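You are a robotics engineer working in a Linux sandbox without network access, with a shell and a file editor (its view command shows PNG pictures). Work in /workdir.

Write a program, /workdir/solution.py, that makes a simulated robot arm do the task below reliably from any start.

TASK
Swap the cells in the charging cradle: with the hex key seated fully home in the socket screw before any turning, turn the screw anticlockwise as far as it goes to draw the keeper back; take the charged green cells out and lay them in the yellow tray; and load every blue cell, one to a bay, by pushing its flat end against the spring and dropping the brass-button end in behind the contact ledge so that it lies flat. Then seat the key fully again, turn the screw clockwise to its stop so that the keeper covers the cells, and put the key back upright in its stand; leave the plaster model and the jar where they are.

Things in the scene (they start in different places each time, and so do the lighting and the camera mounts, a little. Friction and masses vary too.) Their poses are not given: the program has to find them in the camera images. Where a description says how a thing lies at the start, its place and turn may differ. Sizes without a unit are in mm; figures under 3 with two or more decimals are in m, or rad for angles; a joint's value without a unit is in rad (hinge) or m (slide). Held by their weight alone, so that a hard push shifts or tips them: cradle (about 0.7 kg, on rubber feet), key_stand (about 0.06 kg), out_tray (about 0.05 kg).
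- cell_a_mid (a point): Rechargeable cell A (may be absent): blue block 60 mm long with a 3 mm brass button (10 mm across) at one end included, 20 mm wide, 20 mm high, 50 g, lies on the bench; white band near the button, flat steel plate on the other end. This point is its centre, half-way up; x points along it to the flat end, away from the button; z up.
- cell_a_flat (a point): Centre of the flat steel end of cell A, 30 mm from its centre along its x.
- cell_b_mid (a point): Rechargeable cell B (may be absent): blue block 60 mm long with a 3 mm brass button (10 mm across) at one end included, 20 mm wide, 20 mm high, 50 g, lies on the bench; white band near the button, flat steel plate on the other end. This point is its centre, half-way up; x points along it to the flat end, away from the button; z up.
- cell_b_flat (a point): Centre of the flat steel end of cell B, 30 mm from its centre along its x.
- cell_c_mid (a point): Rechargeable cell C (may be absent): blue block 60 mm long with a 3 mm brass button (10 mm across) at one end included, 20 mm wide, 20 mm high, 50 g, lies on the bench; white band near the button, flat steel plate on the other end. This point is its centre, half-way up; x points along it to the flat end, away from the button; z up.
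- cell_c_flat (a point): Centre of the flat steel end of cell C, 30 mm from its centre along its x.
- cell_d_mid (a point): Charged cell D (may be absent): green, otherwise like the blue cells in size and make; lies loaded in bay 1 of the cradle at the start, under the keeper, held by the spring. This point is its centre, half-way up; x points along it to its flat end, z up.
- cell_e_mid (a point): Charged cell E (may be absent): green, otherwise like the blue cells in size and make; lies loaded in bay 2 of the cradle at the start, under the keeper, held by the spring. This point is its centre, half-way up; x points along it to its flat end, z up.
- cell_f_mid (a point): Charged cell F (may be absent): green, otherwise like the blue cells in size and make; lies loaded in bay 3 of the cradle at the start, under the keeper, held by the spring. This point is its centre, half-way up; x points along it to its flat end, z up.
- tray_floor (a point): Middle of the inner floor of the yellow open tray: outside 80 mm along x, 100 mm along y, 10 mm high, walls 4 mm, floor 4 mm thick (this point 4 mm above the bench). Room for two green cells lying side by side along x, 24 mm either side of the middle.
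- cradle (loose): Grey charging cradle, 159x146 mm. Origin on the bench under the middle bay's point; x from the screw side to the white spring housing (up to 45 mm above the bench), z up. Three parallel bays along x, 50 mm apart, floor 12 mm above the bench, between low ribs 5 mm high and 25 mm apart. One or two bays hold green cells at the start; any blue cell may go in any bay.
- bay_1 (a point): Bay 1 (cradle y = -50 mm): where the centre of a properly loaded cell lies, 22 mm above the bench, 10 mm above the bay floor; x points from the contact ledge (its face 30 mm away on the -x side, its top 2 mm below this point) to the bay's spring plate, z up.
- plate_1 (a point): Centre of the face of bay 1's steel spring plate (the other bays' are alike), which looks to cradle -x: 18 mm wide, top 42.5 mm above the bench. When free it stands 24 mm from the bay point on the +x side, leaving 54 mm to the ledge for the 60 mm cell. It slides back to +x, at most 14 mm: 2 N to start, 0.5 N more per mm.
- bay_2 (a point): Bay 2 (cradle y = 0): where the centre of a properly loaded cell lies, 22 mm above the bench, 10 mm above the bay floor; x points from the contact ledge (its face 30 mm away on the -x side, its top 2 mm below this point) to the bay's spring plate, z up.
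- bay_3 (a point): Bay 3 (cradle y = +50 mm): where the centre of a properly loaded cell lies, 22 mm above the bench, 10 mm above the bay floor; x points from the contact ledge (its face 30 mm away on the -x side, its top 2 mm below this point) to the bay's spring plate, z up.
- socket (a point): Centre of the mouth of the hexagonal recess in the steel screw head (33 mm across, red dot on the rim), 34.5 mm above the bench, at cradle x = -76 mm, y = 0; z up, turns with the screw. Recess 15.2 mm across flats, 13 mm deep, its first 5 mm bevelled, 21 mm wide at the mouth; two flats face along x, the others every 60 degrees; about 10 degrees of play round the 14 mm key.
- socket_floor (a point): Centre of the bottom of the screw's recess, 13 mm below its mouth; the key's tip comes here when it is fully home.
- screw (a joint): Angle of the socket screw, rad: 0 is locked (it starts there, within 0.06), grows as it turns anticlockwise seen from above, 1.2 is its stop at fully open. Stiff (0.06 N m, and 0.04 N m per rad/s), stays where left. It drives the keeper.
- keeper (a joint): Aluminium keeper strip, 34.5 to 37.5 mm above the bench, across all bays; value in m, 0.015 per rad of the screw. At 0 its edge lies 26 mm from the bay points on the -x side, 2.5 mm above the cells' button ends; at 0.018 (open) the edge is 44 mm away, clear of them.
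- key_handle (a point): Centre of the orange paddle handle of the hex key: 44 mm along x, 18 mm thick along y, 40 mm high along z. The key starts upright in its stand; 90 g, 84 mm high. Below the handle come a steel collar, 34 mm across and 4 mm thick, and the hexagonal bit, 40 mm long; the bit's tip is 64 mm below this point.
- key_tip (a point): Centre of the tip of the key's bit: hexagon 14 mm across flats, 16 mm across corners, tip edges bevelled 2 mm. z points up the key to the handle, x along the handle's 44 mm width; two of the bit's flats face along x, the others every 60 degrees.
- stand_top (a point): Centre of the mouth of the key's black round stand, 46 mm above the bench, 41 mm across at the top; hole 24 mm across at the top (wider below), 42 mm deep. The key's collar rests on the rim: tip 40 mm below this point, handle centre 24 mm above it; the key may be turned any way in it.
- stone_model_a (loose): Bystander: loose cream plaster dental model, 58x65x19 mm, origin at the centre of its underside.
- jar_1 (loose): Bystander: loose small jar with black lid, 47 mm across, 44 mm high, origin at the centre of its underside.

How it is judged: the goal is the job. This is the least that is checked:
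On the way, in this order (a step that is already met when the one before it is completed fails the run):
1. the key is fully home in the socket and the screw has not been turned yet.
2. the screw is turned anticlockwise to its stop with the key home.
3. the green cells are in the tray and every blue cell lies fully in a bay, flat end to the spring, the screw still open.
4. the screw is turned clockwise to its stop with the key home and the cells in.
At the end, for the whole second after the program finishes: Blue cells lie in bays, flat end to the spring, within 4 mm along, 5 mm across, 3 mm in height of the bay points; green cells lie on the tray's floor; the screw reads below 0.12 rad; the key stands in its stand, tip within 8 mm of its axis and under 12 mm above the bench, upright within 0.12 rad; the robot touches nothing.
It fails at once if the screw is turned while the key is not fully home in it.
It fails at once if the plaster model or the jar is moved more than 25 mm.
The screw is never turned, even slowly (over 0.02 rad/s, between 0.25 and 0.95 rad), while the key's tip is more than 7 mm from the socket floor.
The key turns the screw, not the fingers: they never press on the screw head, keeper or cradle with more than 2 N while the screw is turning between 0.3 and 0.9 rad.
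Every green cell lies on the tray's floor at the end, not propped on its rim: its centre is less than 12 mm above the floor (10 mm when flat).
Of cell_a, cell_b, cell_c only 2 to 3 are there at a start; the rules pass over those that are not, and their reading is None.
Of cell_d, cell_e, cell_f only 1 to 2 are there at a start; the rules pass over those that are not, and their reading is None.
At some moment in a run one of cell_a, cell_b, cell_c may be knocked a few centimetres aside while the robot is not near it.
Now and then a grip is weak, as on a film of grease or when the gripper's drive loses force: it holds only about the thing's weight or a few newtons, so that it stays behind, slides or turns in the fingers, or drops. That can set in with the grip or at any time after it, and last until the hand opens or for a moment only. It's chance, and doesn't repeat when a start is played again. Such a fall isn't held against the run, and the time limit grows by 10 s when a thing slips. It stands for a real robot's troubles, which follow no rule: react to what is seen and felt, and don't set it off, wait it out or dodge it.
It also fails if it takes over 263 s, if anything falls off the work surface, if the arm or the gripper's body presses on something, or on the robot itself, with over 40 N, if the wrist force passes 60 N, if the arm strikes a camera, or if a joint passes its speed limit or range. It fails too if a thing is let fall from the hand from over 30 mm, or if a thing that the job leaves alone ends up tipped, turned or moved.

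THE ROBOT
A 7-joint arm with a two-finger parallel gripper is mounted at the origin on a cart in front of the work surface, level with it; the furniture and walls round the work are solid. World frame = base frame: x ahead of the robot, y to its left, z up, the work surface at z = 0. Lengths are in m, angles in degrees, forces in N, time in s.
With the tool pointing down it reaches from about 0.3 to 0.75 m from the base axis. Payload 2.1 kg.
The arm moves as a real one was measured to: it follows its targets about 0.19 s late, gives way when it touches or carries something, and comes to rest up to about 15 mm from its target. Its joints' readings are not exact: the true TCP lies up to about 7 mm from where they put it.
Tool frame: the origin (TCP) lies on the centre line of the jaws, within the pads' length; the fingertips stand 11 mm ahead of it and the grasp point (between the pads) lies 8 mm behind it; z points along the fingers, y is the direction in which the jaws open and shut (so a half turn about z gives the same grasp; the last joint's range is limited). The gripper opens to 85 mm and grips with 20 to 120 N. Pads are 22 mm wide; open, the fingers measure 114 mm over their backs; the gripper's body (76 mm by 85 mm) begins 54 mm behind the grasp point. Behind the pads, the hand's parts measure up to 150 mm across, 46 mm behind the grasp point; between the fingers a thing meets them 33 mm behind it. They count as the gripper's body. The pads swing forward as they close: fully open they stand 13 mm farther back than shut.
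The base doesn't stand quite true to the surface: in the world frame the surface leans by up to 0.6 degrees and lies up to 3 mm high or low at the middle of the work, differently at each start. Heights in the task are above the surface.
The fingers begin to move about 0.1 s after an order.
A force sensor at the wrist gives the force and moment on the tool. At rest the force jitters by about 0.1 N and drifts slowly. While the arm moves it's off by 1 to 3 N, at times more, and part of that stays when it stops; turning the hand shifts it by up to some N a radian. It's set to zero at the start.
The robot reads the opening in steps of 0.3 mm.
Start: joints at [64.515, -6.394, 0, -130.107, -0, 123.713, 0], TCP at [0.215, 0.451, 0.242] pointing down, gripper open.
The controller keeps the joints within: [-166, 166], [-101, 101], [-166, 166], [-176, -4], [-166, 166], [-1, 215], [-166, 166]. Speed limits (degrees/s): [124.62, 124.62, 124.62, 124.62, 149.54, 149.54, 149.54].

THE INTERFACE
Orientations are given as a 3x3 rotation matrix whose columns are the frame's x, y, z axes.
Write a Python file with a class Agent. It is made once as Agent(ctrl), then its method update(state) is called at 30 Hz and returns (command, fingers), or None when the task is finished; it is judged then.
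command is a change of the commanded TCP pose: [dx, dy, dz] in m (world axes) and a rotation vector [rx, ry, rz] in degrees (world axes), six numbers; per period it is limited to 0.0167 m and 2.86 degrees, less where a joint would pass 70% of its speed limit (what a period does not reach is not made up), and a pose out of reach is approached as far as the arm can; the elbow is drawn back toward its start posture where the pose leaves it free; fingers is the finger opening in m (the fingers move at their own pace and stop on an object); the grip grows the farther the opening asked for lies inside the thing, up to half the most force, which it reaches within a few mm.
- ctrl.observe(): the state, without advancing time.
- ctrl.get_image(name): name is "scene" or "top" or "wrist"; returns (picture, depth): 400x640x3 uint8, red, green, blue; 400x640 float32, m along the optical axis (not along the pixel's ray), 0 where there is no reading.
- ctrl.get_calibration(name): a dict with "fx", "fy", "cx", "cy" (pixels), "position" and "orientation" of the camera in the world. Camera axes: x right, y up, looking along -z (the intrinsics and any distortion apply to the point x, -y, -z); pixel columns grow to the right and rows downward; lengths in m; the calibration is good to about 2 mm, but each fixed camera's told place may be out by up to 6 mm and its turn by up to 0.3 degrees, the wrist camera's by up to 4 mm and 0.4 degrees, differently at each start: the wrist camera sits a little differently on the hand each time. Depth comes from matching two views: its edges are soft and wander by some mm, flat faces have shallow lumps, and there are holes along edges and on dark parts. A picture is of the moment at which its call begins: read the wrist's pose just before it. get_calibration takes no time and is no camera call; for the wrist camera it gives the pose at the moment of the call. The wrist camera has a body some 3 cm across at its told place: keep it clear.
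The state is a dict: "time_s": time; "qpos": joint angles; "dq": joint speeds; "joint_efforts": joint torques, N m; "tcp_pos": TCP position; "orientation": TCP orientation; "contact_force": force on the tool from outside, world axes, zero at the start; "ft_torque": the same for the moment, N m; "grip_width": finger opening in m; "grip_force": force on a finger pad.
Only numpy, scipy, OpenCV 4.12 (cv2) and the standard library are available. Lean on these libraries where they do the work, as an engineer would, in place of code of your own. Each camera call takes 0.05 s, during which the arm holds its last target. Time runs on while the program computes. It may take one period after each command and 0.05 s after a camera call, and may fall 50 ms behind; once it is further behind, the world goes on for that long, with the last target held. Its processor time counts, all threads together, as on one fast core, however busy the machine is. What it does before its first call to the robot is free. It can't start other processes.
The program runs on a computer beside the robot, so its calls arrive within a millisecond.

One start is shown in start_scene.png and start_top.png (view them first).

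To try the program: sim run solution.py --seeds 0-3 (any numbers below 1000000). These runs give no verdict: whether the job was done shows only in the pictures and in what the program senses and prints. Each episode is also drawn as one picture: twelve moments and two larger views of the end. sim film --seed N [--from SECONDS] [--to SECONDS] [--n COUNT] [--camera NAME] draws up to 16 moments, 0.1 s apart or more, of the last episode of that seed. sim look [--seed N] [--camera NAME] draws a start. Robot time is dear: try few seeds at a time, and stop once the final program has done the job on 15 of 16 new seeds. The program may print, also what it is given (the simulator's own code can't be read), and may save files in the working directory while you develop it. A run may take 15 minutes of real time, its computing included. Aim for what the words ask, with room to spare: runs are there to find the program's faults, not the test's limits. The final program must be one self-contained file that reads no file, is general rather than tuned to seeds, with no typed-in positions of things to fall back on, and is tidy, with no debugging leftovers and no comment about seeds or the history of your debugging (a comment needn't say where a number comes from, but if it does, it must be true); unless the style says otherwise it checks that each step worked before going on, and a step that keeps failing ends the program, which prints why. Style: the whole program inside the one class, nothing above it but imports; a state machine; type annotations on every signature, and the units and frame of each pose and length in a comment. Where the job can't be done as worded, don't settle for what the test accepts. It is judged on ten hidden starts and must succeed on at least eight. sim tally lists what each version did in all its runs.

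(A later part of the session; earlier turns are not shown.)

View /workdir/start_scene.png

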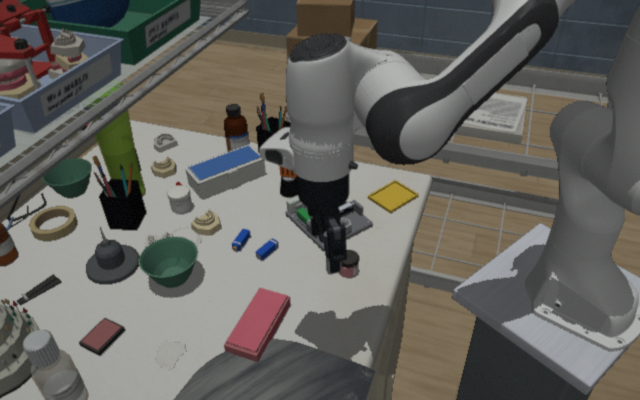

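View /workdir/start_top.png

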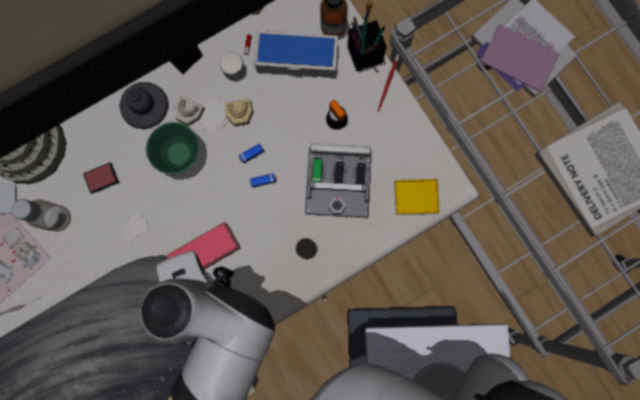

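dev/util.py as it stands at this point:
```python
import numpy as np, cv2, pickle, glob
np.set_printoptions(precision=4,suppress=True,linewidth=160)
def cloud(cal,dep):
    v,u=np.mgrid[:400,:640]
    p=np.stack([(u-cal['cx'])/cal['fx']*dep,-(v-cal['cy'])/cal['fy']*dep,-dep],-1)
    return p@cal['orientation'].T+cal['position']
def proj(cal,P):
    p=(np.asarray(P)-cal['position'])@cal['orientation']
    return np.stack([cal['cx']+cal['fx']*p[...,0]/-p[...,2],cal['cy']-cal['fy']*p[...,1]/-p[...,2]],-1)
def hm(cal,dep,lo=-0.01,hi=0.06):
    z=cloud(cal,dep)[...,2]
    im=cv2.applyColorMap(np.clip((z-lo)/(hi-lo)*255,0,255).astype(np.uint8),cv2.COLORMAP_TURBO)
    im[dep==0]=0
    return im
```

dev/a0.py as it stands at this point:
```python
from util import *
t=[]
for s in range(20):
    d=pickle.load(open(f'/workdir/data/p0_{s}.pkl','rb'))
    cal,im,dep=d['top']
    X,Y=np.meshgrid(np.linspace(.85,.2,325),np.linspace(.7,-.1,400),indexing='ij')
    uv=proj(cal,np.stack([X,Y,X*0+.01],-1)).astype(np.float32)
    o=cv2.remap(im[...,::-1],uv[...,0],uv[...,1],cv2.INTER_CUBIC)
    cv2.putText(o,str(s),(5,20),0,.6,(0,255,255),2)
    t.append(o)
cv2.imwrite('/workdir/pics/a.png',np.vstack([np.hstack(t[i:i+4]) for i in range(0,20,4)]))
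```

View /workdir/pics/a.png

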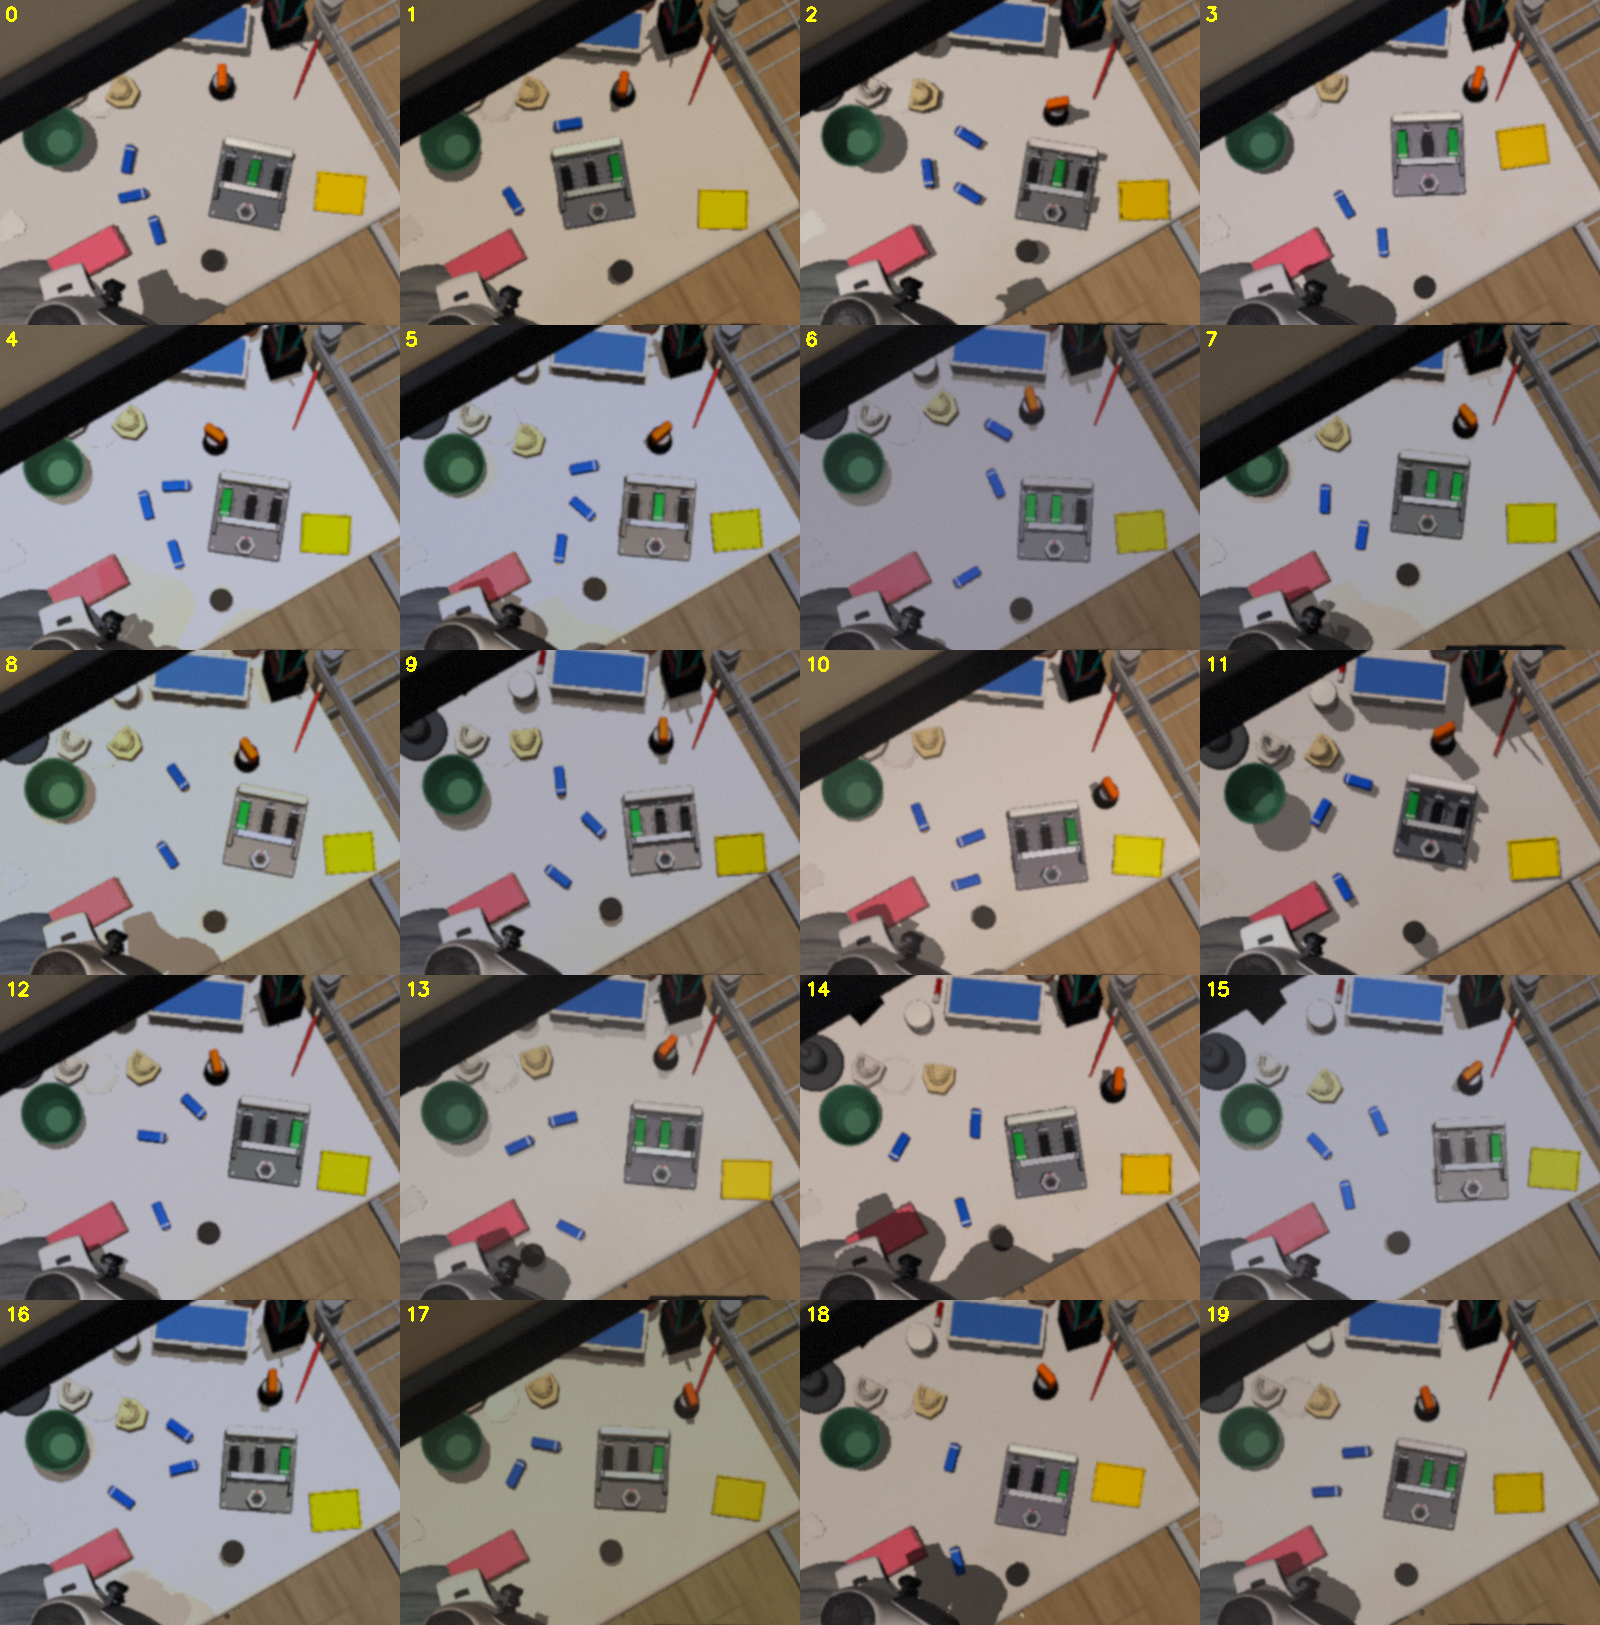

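```bash
cd /workdir; cat > dev/probe1.py <<'E'
import numpy as np, pickle, time
from scipy.spatial.transform import Rotation as Ro
def down(y):
    c,s=np.cos(np.radians(y)),np.sin(np.radians(y))
    return np.array([[c,s,0],[s,-c,0],[0,0,-1.]])
class Agent:
    def __init__(s, ctrl):
        s.c=ctrl; s.st=ctrl.observe(); s.p=s.st['tcp_pos'].copy(); s.R=s.st['orientation'].copy(); s.f=.085
        s.log=[]; s.pics=[]; s.g=s.run()
    def go(s,p,R,T,hold=.8):
        p0,R0=s.p.copy(),s.R.copy(); rv=Ro.from_matrix(R@R0.T).as_rotvec(); n=max(1,int(T*30))
        for i in range(1,n+1):
            u=i/n; u=u*u*(3-2*u)
            yield p0+(np.array(p)-p0)*u, Ro.from_rotvec(rv*u).as_matrix()@R0
        for i in range(int(hold*30)): yield s.p,s.R
    def snap(s,nm):
        st=s.c.observe(); cal=s.c.get_calibration('wrist'); s.pics.append((nm,st,cal)+tuple(s.c.get_image('wrist')))
    def run(s):
        yield from s.go([.48,.196,.2],down(0),2); s.snap('hi')
        yield from s.go([.46,.196,.12],down(0),.8); s.snap('mid')
        yield from s.go([.46,.196,.075],down(0),.6); s.snap('lo')
        for w in (.05,.035,.02,0):
            s.f=w; yield from s.go(s.p,s.R,.1,.6); s.snap('w%g'%w)
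        s.f=.085
        for ax in range(3):
            for k in (1,1,1,1,1,-1,-1,-1,-1,-1):
                d=np.zeros(3); d[ax]=.0015*k
                yield from s.go(s.p+d,s.R,0,.3)
        yield from s.go([.46,.196,.12],down(60),1.2); s.snap('y60')
        yield from s.go([.46,.196,.12],down(-60),2); s.snap('y-60')
        yield from s.go([.46,.196,.12],down(150),3.5) if False else s.go([.46,.196,.12],down(45),2,0)
        yield from s.go([.46,.196,.12],down(150),2); s.snap('y150')
        yield from s.go([.66,.256,.15],down(0),2.5); s.snap('key')
        yield from s.go([.45,.42,.12],down(0),1.5); s.snap('cells')
        yield from s.go([.43,.42,.06],down(0),.7); s.snap('cells2')
        yield from s.go([.45,.42,.12],down(0),.5,0)
        yield from s.go([.46,.02,.12],down(0),2); s.snap('tray')
    def update(s, st):
        s.st=st
        try: p,R=next(s.g)
        except StopIteration:
            pickle.dump((s.log,s.pics),open('/workdir/data/p1.pkl','wb')); return None
        d=np.r_[p-s.p,Ro.from_matrix(R@s.R.T).as_rotvec(degrees=True)]
        s.p,s.R=np.array(p),R
        s.log.append((st,s.p,s.R,s.f))
        return d,s.f
E
sim run dev/probe1.py --seeds 0
cat >> dev/util.py <<'E'
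from scipy.spatial.transform import Rotation as Ro
def plot(t,series,fn='/workdir/pics/a.png',W=1500,H=200,marks=()):
    out=[]
    for nm,Y in series:
        Y=np.asarray(Y,float).reshape(len(t),-1); im=np.full((H,W,3),255,np.uint8)
        lo,hi=np.nanmin(Y),np.nanmax(Y); hi+=1e-9
        X=(np.asarray(t)-t[0])/(t[-1]-t[0])*(W-70)+65
        for g in np.linspace(lo,hi,5):
            y=int(H-10-(g-lo)/(hi-lo)*(H-25)); cv2.line(im,(60,y),(W,y),(225,)*3); cv2.putText(im,'%.4g'%g,(0,y+4),0,.4,(0,0,0))
        step=max(1,int((t[-1]-t[0])/25))
        for s in range(int(t[0])+1,int(t[-1])+1,step):
            x=int((s-t[0])/(t[-1]-t[0])*(W-70)+65); cv2.line(im,(x,0),(x,H),(225,)*3); cv2.putText(im,str(s),(x,H-1),0,.35,(0,0,0))
        if lo<0<hi:
            y=int(H-10-(0-lo)/(hi-lo)*(H-25)); cv2.line(im,(60,y),(W,y),(150,)*3)
        for k in range(Y.shape[1]):
            cv2.polylines(im,[np.c_[X,H-10-(Y[:,k]-lo)/(hi-lo)*(H-25)].astype(np.int32)],False,[(0,0,220),(0,160,0),(220,0,0),(0,160,200),(200,0,200),(120,120,0),(0,0,0)][k],1,cv2.LINE_AA)
        cv2.putText(im,nm,(70,12),0,.45,(0,0,0)); out.append(im)
    cv2.imwrite(fn,np.vstack(out))
E
cat > dev/a1.py <<'E'
from util import *
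log,pics=pickle.load(open('/workdir/data/p1.pkl','rb'))
t=np.array([l[0]['time_s'] for l in log]); P=np.array([l[0]['tcp_pos'] for l in log]); C=np.array([l[1] for l in log])
E=np.array([Ro.from_matrix(l[0]['orientation']@l[2].T).as_rotvec(degrees=True) for l in log])
g=lambda k:[l[0][k] for l in log]
plot(t,[('pos',P),('err mm',np.clip((P-C)*1e3,-15,15)),('rot err',np.clip(E,-4,4)),('F',g('contact_force')),('M',g('ft_torque')),('w',g('grip_width')),('q',g('qpos'))])
m=(t>8.5)&(t<20)
plot(t[m],[(a,np.c_[P[m,i],C[m,i]]*1e3) for i,a in enumerate('xyz')],'/workdir/pics/b.png')
ims=[]
for nm,st,cal,im,dep in pics:
    im=im[...,::-1].copy(); cv2.putText(im,nm,(5,20),0,.6,(0,255,255),2); ims.append(im)
    R=st['orientation']; print(nm,st['tcp_pos'],R.T@(cal['position']-st['tcp_pos']),Ro.from_matrix(R.T@cal['orientation']).as_rotvec(degrees=True))
ims.append(ims[0]*0)
cv2.imwrite('/workdir/pics/c.png',np.vstack([np.hstack(ims[i:i+3]) for i in range(0,15,3)]))
E
python3 dev/a1.py
```

View /workdir/pics/a.png

View /workdir/pics/b.png

View /workdir/pics/c.png

```text
seed 0: ran (40.6 s)
  peaks (forces smoothed over 0.04 s; joint_speed as a share of its limit): {'wrist_N': 1.43, 'joint_speed': 0.57}
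seed 0 drawn, picture: /workdir/pics/film_23_0.png
1 run
hi [0.4738 0.191  0.1994] [-0.0826  0.0144 -0.1317] [ 117.0944 -117.166   -19.3432]
mid [0.4603 0.191  0.1196] [-0.0826  0.0144 -0.1316] [ 117.0953 -117.1653  -19.3429]
lo [0.4586 0.1907 0.0746] [-0.0826  0.0144 -0.1317] [ 117.0952 -117.1654  -19.3427]
w0.05 [0.4585 0.1911 0.0745] [-0.0826  0.0145 -0.1316] [ 117.0955 -117.1653  -19.3425]
w0.035 [0.4584 0.1914 0.0745] [-0.0826  0.0144 -0.1316] [ 117.0947 -117.1659  -19.343 ]
w0.02 [0.4583 0.1916 0.0744] [-0.0826  0.0144 -0.1317] [ 117.0956 -117.1651  -19.3428]
w0 [0.4582 0.1917 0.0744] [-0.0826  0.0144 -0.1317] [ 117.0956 -117.1653  -19.3424]
y60 [0.4613 0.1975 0.1138] [-0.0826  0.0144 -0.1316] [ 117.0951 -117.1663  -19.3429]
y-60 [0.4621 0.1929 0.1134] [-0.0826  0.0144 -0.1317] [ 117.0955 -117.1654  -19.343 ]
y150 [0.4602 0.1976 0.1135] [-0.0826  0.0144 -0.1316] [ 117.0954 -117.1653  -19.3431]
key [0.6572 0.253  0.1487] [-0.0826  0.0144 -0.1316] [ 117.0945 -117.1662  -19.3427]
cells [0.4509 0.4233 0.1154] [-0.0826  0.0144 -0.1317] [ 117.0953 -117.1654  -19.3431]
cells2 [0.4297 0.4172 0.0592] [-0.0826  0.0145 -0.1317] [ 117.096  -117.1643  -19.3433]
tray [0.463  0.0223 0.116 ] [-0.0826  0.0144 -0.1316] [ 117.0949 -117.1659  -19.3425]
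```

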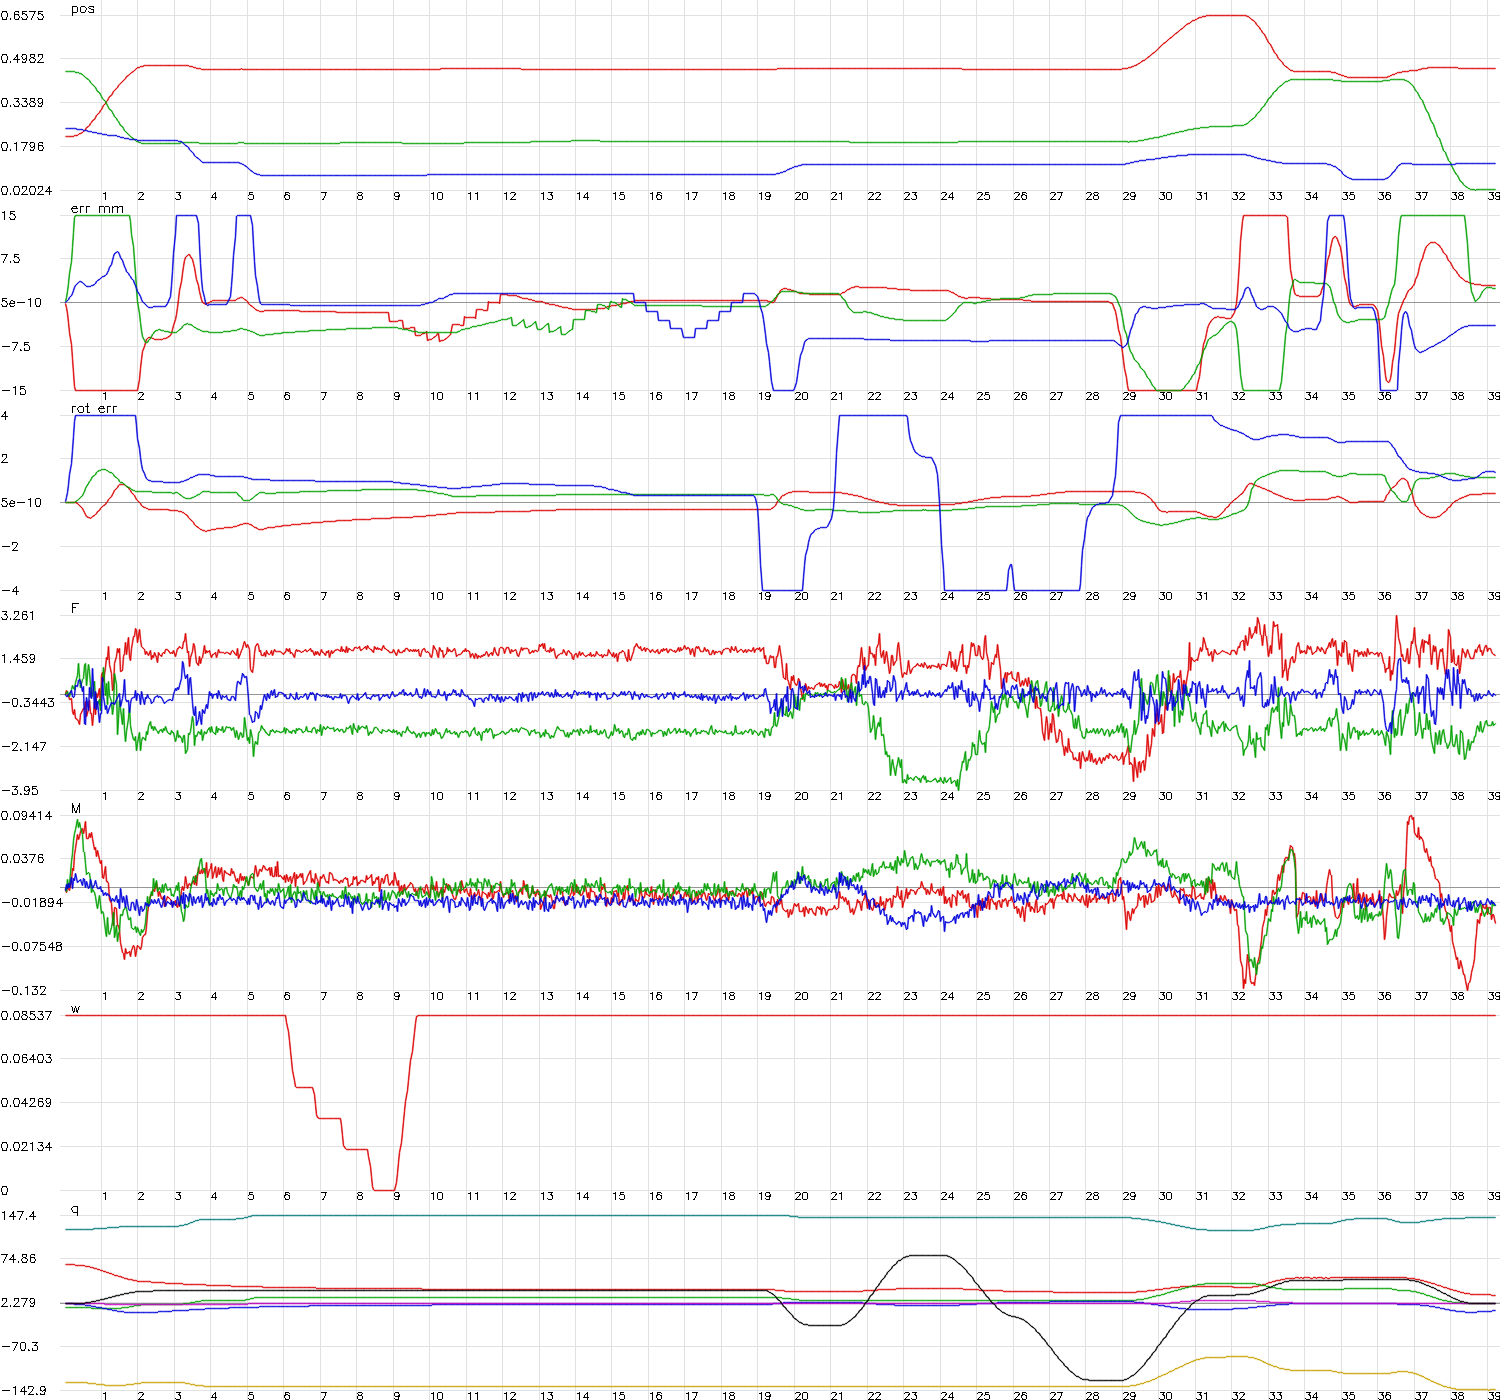

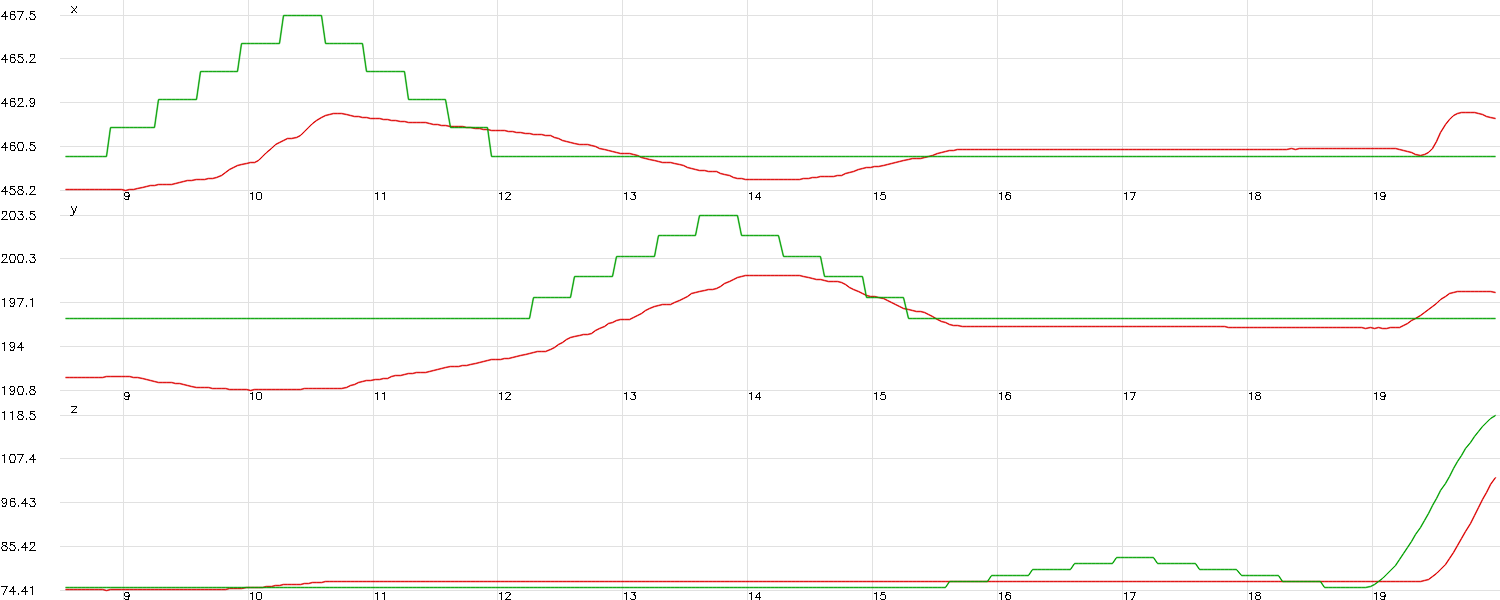

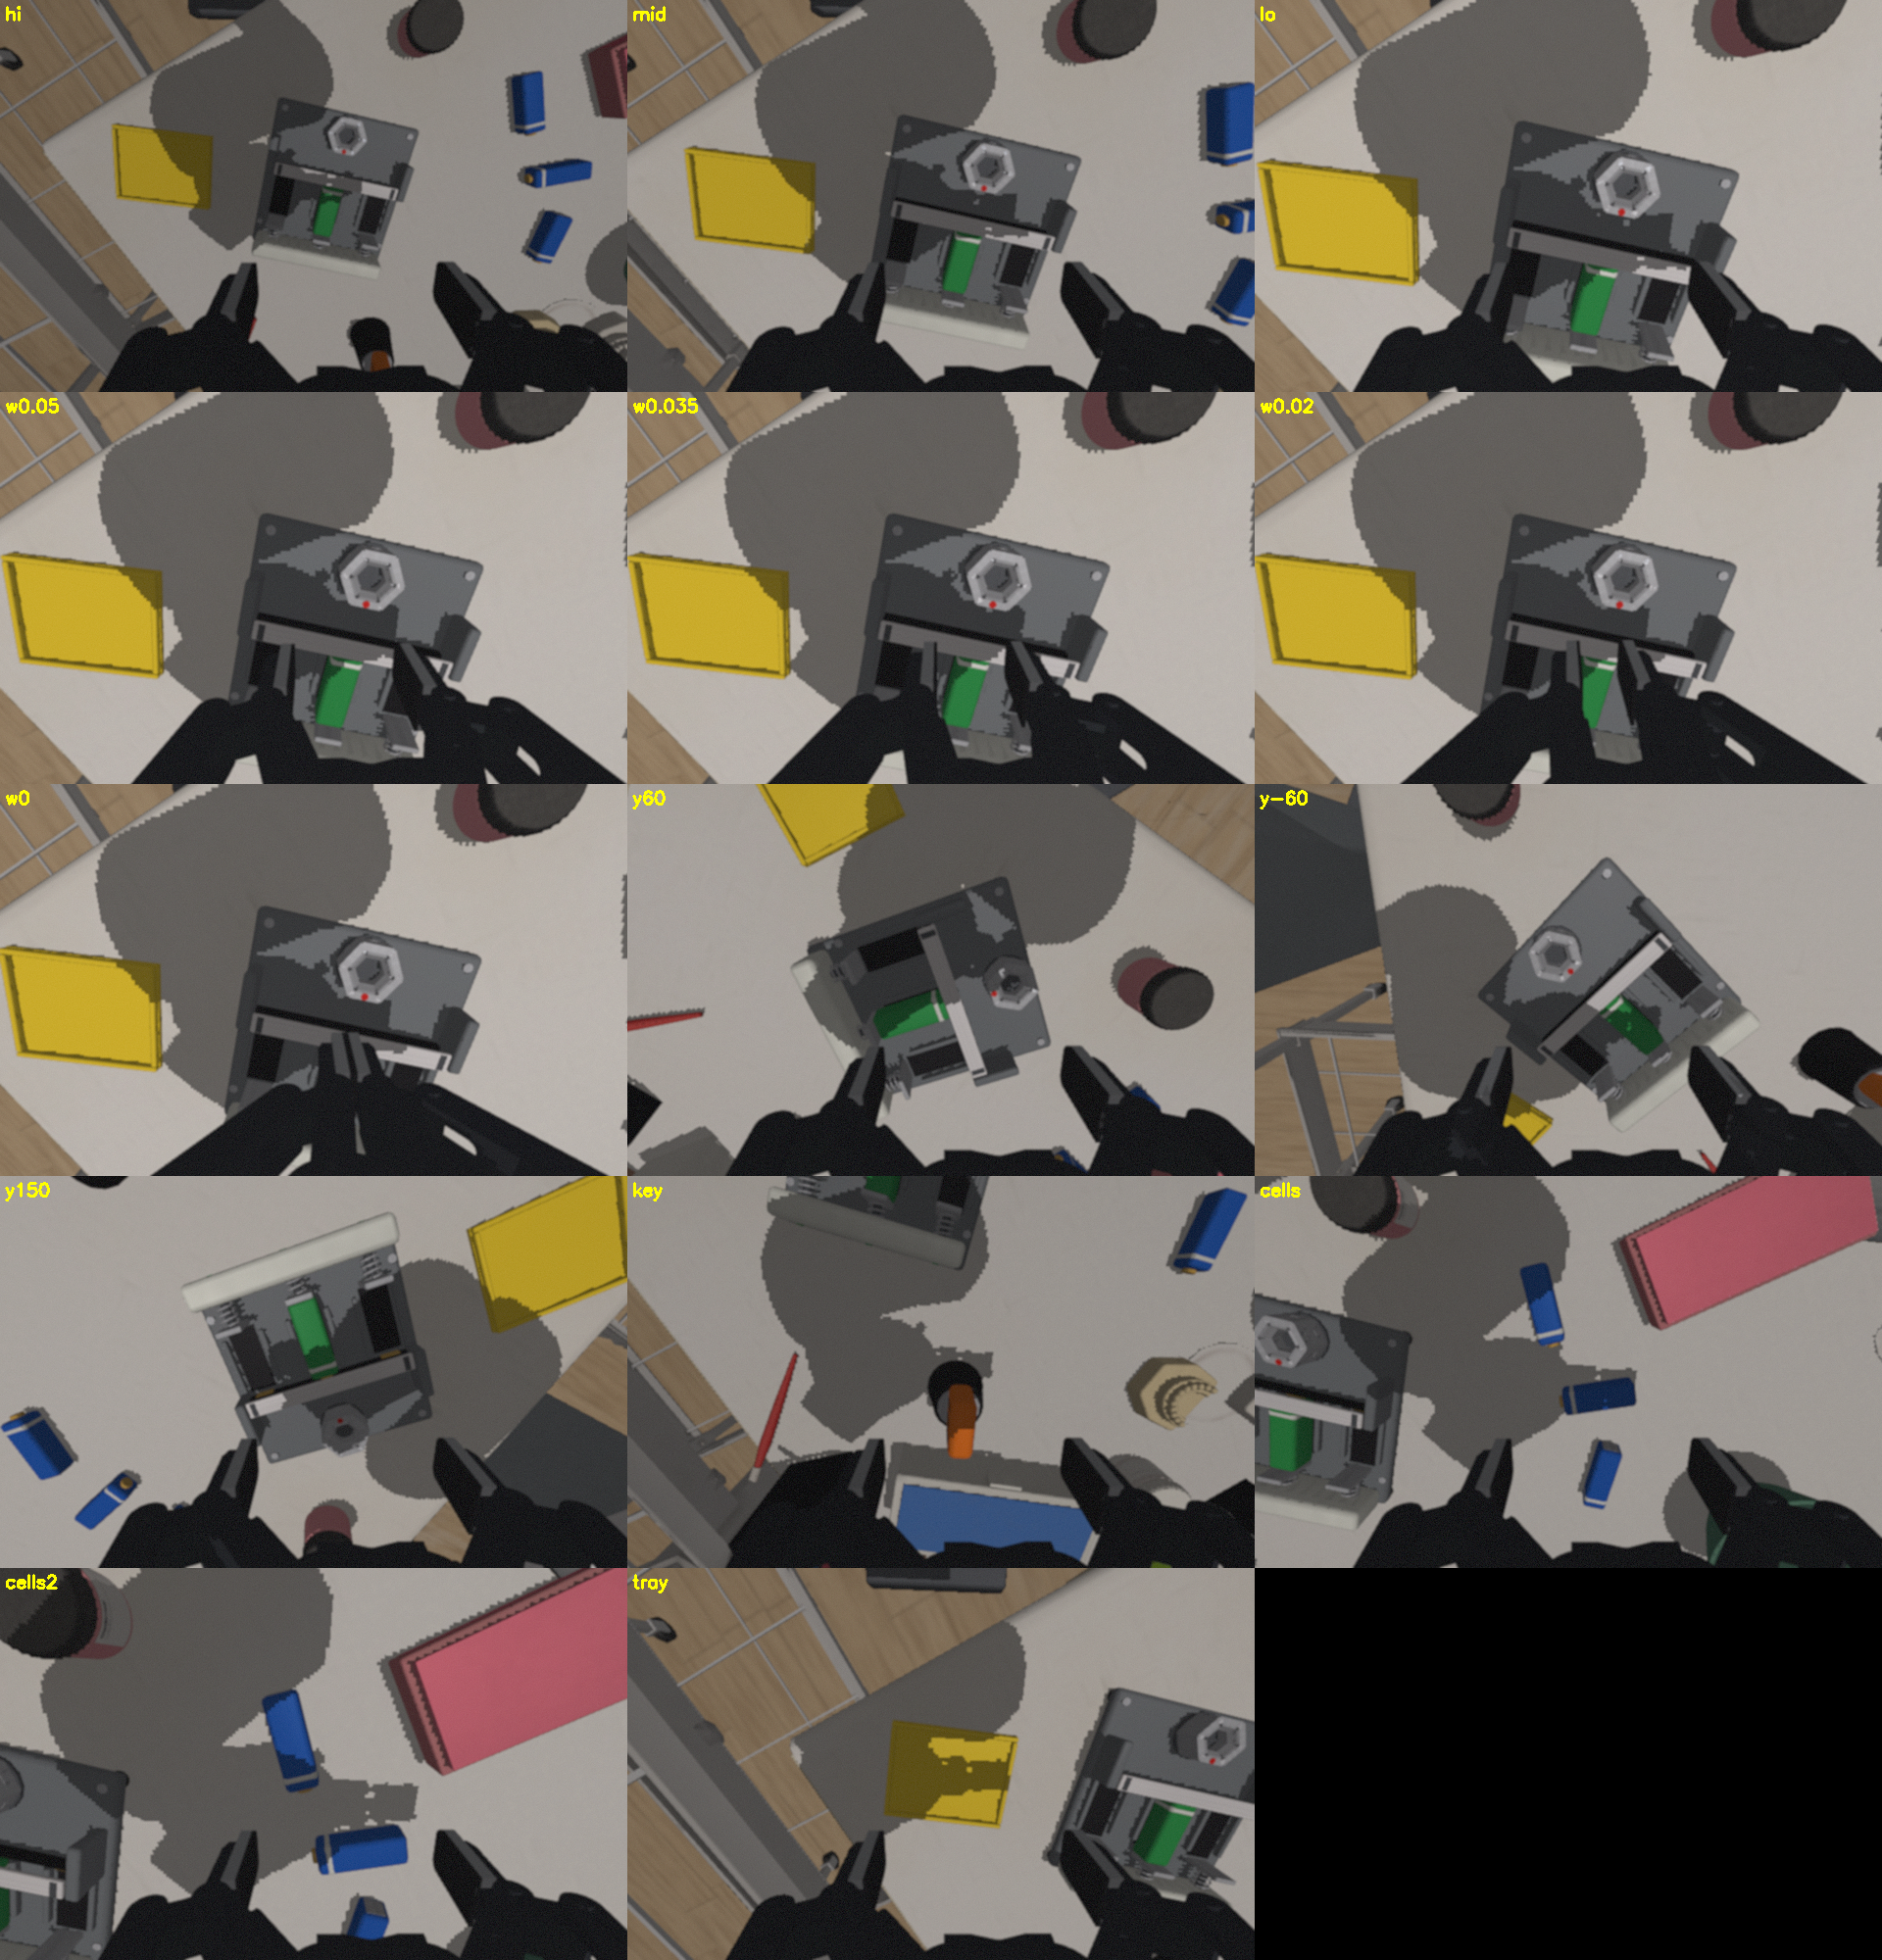

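```bash
cd /workdir; cat > dev/a2.py <<'E'
from util import *
from scipy.spatial import cKDTree
log,pics=pickle.load(open('/workdir/data/p1.pkl','rb'))
t=[];t2=[]
for nm,st,cal,im,dep in pics:
    P=cloud(cal,dep); ok=dep>0
    Q=P[ok&(abs(P[...,2])<.012)]
    for it in range(5):
        c=np.linalg.lstsq(np.c_[Q[:,:2]-[.48,.2],Q[:,0]*0+1],Q[:,2],rcond=None)[0]; r=Q[:,2]-np.c_[Q[:,:2]-[.48,.2],Q[:,0]*0+1]@c; Q=Q[abs(r)<2.5*r.std()]
    print(nm,np.degrees(c[:2]),c[2]*1e3,r.std()*1e3)
    if nm not in('hi','mid','lo','y60','y-60','y150'): continue
    h=P[...,2]-((P[...,:2]-[.48,.2])@c[:2]+c[2])
    m=ok&(h<.06)
    X,Y=np.meshgrid(np.linspace(.585,.365,550),np.linspace(.31,.09,550),indexing='ij')
    o=np.argsort(h[m]); 
    dd,ii=cKDTree(P[m][:,:2]).query(np.stack([X,Y],-1))
    H=h[m][ii]; C=im[m][ii][...,::-1].copy()
    I=cv2.applyColorMap(np.clip(H/.048*255,0,255).astype(np.uint8),cv2.COLORMAP_TURBO); I[dd>.0012]=0; C[dd>.0012]=0
    t.append(I); t2.append(C)
cv2.imwrite('/workdir/pics/a.png',np.vstack([np.hstack(t[:3]),np.hstack(t2[:3]),np.hstack(t[3:])]))
r=[]
for nm,st,cal,im,dep in pics:
    if nm in('lo','w0.035','w0'):
        T=(cloud(cal,dep)-st['tcp_pos'])@st['orientation']
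        I=cv2.applyColorMap(np.clip((T[...,2]+.05)/.1*255,0,255).astype(np.uint8),cv2.COLORMAP_TURBO); I[dep==0]=0
        a=cv2.resize(np.hstack([np.clip(im[200:,190:520,::-1]*2.,0,255).astype(np.uint8),I[200:,190:520]]),None,fx=2,fy=2,interpolation=0)
        m=(dep>0)&(T[...,2]<.025)
        S=np.zeros((400,600,3),np.uint8)
        for p in T[m]:
            cv2.circle(S,(int(300-p[1]*5000),int(125-p[2]*5000)),0,tuple(int(v) for v in cv2.applyColorMap(np.uint8([[np.clip((p[0]+.02)/.04*255,0,255)]]),cv2.COLORMAP_TURBO)[0,0]))
        cv2.line(S,(300,0),(300,400),(99,99,99)); cv2.line(S,(0,125),(600,125),(99,99,99))
        r.append(np.hstack([a,S]))
cv2.imwrite('/workdir/pics/b.png',np.vstack(r))
E
python3 dev/a2.py
```

View /workdir/pics/a.png

View /workdir/pics/b.png

```text
hi [ 0.9194 -0.1278] 6.166535985636637 0.7437045906730833
mid [ 0.9082 -0.0686] 6.165533360812978 0.6759557813043509
lo [ 0.9032 -0.046 ] 6.058707306407011 0.649508604674882
w0.05 [ 0.9061 -0.0484] 6.062643261532283 0.6465287304950431
w0.035 [ 0.9027 -0.0508] 6.066308738508514 0.6377186748333967
w0.02 [ 0.8992 -0.051 ] 6.052586983832034 0.6364223806065293
w0 [ 0.8983 -0.0498] 6.0614397972655345 0.636028757827749
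y60 [1.0823 0.2292] 6.320765090723479 0.64847549158452
y-60 [ 0.5348 -0.0323] 6.119023236081544 0.6639427535735349
y150 [0.7532 0.6334] 6.278444637040174 0.6832637300024001
key [ 1.0237 -0.276 ] 4.483737472692796 0.6914669881009973
cells [0.9831 0.1018] 7.747240065305601 0.6386407983322087
cells2 [0.949  0.1516] 7.665253224006966 0.6092574347223002
tray [ 0.8322 -0.2828] 4.050874660114827 0.7326266138306623
```

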